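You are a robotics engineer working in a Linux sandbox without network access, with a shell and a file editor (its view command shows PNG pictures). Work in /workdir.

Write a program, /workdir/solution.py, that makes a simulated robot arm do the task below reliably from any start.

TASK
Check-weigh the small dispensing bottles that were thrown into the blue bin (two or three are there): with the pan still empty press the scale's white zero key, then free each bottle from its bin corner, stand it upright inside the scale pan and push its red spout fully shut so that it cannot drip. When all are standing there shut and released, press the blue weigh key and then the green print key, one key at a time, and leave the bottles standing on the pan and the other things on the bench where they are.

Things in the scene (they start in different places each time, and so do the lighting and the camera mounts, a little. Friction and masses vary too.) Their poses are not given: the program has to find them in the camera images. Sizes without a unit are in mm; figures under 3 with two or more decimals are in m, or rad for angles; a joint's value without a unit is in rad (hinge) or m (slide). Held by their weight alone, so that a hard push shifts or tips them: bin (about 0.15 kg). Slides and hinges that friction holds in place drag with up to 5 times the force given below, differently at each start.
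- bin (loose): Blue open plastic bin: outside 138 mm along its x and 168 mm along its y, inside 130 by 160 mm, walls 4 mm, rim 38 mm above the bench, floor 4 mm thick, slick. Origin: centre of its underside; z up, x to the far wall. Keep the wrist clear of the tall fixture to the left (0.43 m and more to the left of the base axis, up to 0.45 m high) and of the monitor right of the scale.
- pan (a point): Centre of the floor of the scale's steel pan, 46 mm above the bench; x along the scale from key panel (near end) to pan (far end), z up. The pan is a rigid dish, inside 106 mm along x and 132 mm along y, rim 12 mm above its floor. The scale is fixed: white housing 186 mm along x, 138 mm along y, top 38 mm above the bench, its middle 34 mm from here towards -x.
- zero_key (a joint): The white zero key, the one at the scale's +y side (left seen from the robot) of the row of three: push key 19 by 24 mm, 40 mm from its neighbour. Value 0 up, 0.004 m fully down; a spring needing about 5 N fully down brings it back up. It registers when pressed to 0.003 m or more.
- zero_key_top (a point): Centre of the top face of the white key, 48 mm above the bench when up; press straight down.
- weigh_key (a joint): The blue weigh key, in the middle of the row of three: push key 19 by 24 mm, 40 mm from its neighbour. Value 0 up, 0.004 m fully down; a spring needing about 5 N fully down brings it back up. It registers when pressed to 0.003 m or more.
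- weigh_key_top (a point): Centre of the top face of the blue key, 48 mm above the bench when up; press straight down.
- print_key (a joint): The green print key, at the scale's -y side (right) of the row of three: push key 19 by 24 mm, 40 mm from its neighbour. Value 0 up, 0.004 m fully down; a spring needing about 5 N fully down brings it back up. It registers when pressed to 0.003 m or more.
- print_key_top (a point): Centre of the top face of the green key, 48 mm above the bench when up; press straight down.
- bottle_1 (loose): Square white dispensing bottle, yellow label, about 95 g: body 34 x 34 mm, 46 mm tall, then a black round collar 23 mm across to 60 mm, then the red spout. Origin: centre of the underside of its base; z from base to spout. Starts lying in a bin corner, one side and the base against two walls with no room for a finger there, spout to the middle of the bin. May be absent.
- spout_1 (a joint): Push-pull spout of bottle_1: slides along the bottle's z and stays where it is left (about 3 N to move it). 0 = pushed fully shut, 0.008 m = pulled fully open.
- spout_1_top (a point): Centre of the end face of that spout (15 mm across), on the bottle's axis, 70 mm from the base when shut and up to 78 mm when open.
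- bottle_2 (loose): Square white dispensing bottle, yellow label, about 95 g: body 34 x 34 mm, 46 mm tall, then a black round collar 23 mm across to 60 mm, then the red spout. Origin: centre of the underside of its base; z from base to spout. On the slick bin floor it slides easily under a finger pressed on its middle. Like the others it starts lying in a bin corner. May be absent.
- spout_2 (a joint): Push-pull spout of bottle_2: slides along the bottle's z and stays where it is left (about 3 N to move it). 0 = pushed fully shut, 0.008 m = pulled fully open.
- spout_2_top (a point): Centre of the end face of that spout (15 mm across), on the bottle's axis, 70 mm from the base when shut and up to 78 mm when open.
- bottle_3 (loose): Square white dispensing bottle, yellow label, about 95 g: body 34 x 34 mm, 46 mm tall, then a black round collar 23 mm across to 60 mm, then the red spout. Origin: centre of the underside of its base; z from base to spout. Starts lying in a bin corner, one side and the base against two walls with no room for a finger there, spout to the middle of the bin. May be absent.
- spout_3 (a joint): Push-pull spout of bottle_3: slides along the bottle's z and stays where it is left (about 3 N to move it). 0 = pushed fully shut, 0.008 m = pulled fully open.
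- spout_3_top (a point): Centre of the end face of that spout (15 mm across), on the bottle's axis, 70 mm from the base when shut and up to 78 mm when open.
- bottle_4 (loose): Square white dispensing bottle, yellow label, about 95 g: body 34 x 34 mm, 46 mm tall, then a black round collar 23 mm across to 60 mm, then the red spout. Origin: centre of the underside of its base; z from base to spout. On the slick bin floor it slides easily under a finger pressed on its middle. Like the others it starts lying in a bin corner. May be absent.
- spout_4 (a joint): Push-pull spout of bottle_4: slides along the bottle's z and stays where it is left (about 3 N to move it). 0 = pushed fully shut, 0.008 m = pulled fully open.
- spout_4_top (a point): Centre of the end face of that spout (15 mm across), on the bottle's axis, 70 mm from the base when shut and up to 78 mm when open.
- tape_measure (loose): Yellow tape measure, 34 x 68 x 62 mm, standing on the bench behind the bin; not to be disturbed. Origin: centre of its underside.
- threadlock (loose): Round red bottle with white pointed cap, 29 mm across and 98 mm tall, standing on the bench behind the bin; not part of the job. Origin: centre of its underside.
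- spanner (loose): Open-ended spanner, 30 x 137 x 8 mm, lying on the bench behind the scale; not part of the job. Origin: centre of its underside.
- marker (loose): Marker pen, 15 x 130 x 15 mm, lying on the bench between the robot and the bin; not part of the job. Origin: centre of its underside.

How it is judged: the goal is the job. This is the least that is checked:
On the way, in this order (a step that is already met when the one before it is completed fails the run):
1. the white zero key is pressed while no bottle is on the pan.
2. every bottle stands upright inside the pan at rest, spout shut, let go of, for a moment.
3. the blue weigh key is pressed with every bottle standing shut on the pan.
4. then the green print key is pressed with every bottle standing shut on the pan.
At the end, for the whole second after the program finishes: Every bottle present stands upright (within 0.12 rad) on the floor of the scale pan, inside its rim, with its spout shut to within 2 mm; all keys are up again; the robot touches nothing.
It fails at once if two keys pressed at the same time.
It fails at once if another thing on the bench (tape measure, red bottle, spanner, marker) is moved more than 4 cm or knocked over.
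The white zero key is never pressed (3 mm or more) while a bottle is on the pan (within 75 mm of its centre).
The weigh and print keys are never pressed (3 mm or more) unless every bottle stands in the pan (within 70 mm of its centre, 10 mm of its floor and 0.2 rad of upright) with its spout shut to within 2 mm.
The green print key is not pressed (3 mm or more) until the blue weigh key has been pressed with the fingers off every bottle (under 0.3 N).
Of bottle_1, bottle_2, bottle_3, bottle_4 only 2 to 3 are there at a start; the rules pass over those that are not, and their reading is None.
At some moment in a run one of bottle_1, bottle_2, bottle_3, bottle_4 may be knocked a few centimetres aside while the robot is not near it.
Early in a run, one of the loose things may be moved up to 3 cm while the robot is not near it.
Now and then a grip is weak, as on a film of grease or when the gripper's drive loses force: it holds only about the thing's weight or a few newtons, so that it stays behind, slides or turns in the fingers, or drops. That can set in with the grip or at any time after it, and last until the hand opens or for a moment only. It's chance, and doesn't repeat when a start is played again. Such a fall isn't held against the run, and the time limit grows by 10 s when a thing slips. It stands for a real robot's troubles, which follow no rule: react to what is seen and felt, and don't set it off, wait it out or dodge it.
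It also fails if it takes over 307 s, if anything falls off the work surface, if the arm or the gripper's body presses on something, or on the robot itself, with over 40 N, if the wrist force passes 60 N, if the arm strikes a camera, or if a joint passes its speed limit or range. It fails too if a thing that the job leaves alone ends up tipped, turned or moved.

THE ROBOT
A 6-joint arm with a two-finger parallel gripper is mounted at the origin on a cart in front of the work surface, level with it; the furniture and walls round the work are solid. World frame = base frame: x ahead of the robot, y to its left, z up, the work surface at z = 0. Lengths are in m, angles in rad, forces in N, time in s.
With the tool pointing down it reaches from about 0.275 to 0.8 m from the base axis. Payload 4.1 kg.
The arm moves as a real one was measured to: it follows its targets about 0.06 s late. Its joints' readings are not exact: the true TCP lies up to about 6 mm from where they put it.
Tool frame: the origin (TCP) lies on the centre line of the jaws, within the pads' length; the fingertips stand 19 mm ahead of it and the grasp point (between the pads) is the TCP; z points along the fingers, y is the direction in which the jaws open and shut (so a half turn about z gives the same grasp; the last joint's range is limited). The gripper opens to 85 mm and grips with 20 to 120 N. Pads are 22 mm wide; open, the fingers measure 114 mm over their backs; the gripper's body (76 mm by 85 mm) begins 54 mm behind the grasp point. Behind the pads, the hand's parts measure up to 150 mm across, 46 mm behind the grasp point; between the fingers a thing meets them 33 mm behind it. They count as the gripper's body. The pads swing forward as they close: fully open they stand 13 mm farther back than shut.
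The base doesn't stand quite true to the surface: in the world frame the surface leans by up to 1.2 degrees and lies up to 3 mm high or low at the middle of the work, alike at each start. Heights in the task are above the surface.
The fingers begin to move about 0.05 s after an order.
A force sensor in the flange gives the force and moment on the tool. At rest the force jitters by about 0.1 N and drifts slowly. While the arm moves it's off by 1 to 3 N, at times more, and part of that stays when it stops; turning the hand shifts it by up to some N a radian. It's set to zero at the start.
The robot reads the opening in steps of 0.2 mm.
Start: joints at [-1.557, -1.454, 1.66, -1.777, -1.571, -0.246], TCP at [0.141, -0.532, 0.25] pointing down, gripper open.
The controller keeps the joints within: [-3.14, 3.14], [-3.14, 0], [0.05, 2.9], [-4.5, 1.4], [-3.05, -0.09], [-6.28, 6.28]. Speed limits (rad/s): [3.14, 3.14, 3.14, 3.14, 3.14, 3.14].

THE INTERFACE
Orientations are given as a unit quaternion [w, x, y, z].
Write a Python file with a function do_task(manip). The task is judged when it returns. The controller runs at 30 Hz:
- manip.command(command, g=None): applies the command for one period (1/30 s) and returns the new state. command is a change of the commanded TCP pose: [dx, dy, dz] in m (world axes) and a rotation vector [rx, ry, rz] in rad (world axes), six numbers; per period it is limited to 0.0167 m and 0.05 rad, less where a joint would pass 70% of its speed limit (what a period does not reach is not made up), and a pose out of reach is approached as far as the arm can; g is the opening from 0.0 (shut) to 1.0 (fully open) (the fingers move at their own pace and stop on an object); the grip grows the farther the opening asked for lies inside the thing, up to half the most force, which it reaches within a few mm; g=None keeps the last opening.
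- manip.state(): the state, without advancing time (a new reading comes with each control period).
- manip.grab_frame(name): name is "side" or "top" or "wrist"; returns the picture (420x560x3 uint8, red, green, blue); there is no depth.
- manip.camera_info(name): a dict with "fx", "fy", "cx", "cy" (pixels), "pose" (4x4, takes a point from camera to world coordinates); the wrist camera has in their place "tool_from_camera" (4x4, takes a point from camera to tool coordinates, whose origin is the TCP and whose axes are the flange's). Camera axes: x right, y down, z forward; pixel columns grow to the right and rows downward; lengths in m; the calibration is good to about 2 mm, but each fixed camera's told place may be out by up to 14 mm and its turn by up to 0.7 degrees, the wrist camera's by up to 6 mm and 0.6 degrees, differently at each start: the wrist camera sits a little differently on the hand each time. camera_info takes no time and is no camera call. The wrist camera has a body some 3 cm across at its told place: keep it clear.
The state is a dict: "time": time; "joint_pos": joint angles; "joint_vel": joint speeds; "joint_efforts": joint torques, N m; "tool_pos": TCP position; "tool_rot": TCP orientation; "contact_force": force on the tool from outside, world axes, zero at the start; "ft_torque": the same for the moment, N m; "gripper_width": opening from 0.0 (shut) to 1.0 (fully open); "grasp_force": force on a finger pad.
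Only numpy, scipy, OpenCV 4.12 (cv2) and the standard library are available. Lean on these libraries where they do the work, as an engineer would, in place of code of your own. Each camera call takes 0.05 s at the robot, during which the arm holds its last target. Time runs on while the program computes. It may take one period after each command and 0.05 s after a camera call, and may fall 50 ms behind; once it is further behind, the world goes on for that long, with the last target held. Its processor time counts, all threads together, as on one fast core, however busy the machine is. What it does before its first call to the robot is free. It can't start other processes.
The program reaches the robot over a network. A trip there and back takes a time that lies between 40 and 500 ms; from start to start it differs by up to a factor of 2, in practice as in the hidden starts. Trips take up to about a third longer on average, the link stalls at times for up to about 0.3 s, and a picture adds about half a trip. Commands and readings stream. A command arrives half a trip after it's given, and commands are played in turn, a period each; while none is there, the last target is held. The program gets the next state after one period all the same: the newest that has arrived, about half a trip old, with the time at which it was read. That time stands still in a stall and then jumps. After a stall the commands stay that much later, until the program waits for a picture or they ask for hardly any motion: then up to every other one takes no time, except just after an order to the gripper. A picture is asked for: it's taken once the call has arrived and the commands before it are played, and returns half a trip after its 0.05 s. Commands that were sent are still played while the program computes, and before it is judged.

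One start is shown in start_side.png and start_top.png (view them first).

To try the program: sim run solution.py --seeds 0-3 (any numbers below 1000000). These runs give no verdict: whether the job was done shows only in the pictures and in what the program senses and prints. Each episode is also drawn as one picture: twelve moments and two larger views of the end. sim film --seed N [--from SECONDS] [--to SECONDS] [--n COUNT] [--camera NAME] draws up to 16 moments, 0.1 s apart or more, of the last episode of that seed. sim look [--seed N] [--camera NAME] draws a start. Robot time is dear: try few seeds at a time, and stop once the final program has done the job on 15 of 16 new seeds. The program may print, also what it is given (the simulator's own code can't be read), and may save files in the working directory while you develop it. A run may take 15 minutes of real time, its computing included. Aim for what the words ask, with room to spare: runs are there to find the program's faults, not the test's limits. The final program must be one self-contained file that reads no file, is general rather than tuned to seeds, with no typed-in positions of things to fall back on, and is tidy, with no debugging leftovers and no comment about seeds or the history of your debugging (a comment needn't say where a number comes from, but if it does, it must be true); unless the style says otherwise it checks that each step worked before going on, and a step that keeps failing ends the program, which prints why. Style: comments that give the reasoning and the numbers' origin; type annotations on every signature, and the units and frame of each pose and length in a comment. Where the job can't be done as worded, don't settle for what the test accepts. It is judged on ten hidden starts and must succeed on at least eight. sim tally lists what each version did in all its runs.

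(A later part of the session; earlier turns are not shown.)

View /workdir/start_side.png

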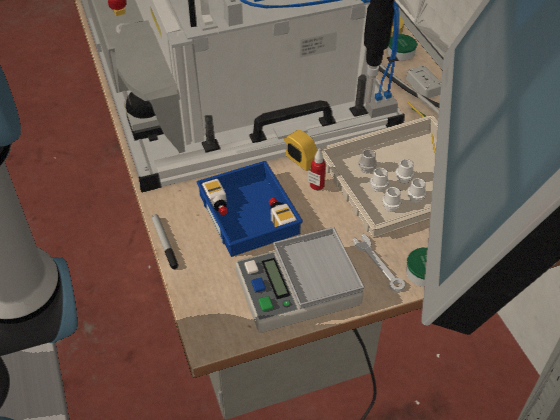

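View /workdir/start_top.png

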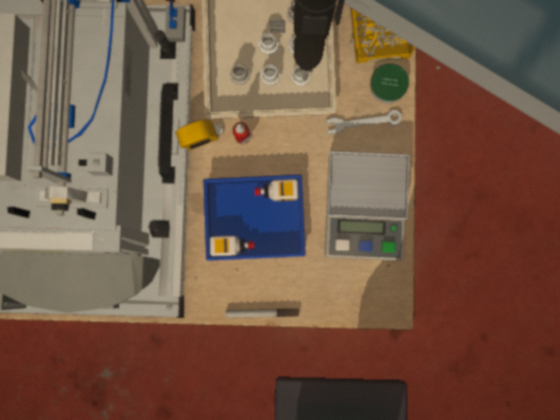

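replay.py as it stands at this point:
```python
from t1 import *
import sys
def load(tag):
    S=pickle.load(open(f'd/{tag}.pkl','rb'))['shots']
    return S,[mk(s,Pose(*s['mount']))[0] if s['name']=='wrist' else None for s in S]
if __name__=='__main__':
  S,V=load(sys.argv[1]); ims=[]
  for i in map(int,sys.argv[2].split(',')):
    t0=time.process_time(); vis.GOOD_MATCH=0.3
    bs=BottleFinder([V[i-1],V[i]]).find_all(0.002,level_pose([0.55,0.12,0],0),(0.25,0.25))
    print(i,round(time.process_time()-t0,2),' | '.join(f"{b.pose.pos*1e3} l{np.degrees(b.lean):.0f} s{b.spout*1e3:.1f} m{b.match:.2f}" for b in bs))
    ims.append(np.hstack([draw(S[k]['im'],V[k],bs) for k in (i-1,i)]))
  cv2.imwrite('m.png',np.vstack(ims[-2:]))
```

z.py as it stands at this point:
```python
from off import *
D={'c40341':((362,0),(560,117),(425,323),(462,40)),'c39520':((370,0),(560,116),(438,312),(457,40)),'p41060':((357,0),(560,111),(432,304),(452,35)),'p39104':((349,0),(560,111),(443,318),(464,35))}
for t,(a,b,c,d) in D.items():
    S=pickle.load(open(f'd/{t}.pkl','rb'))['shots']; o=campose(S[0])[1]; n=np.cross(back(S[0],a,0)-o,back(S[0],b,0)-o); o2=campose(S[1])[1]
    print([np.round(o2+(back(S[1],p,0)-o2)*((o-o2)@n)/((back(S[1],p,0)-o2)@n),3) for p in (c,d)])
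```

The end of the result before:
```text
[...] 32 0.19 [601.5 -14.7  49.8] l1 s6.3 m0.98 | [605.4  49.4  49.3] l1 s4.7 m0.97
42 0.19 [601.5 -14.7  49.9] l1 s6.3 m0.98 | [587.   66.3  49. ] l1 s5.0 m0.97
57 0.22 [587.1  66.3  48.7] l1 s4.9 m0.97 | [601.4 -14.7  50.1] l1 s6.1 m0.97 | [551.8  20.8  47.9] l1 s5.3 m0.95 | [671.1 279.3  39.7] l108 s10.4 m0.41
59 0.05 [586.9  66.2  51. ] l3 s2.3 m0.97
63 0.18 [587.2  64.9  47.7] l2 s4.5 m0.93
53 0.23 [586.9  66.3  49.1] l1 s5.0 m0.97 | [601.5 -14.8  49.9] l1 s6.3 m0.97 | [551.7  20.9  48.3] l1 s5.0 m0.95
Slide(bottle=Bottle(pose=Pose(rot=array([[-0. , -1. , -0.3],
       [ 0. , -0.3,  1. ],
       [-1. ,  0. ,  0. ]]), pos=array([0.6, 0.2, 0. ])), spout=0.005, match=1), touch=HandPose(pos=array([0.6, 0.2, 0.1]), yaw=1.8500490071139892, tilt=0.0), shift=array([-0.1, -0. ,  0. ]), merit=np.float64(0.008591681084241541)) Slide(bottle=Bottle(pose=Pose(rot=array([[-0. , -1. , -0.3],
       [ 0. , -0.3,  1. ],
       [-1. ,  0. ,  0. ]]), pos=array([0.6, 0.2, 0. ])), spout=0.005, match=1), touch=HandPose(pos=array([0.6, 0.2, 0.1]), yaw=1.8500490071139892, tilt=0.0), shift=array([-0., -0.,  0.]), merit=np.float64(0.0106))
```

```bash
cd /workdir; cat > z.py <<'E'
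from replay import *
out=[]
for tag,idx in (('r41781',(29,30,27)),('s1',(41,60,38)),('r40341',(52,53,40))):
    S,V=load(tag); row=[]
    for i in idx:
        r,g,b=cv2.split(S[i]['im'].astype(np.float32)); v=np.maximum(np.maximum(r,g),np.maximum(b,30))
        q=(r-np.maximum(g,b))/v
        c=np.zeros((420,560,3),np.uint8)
        for t,col in ((0.45,(90,0,0)),(0.5,(255,0,0)),(0.55,(0,255,0)),(0.6,(0,255,255)),(0.65,(0,0,255)),(0.7,(255,255,255))): c[q>t]=col
        row.append(c)
    out.append(np.hstack(row))
cv2.imwrite('m.png',np.vstack(out))
E
python3 z.py
```

View /workdir/m.png

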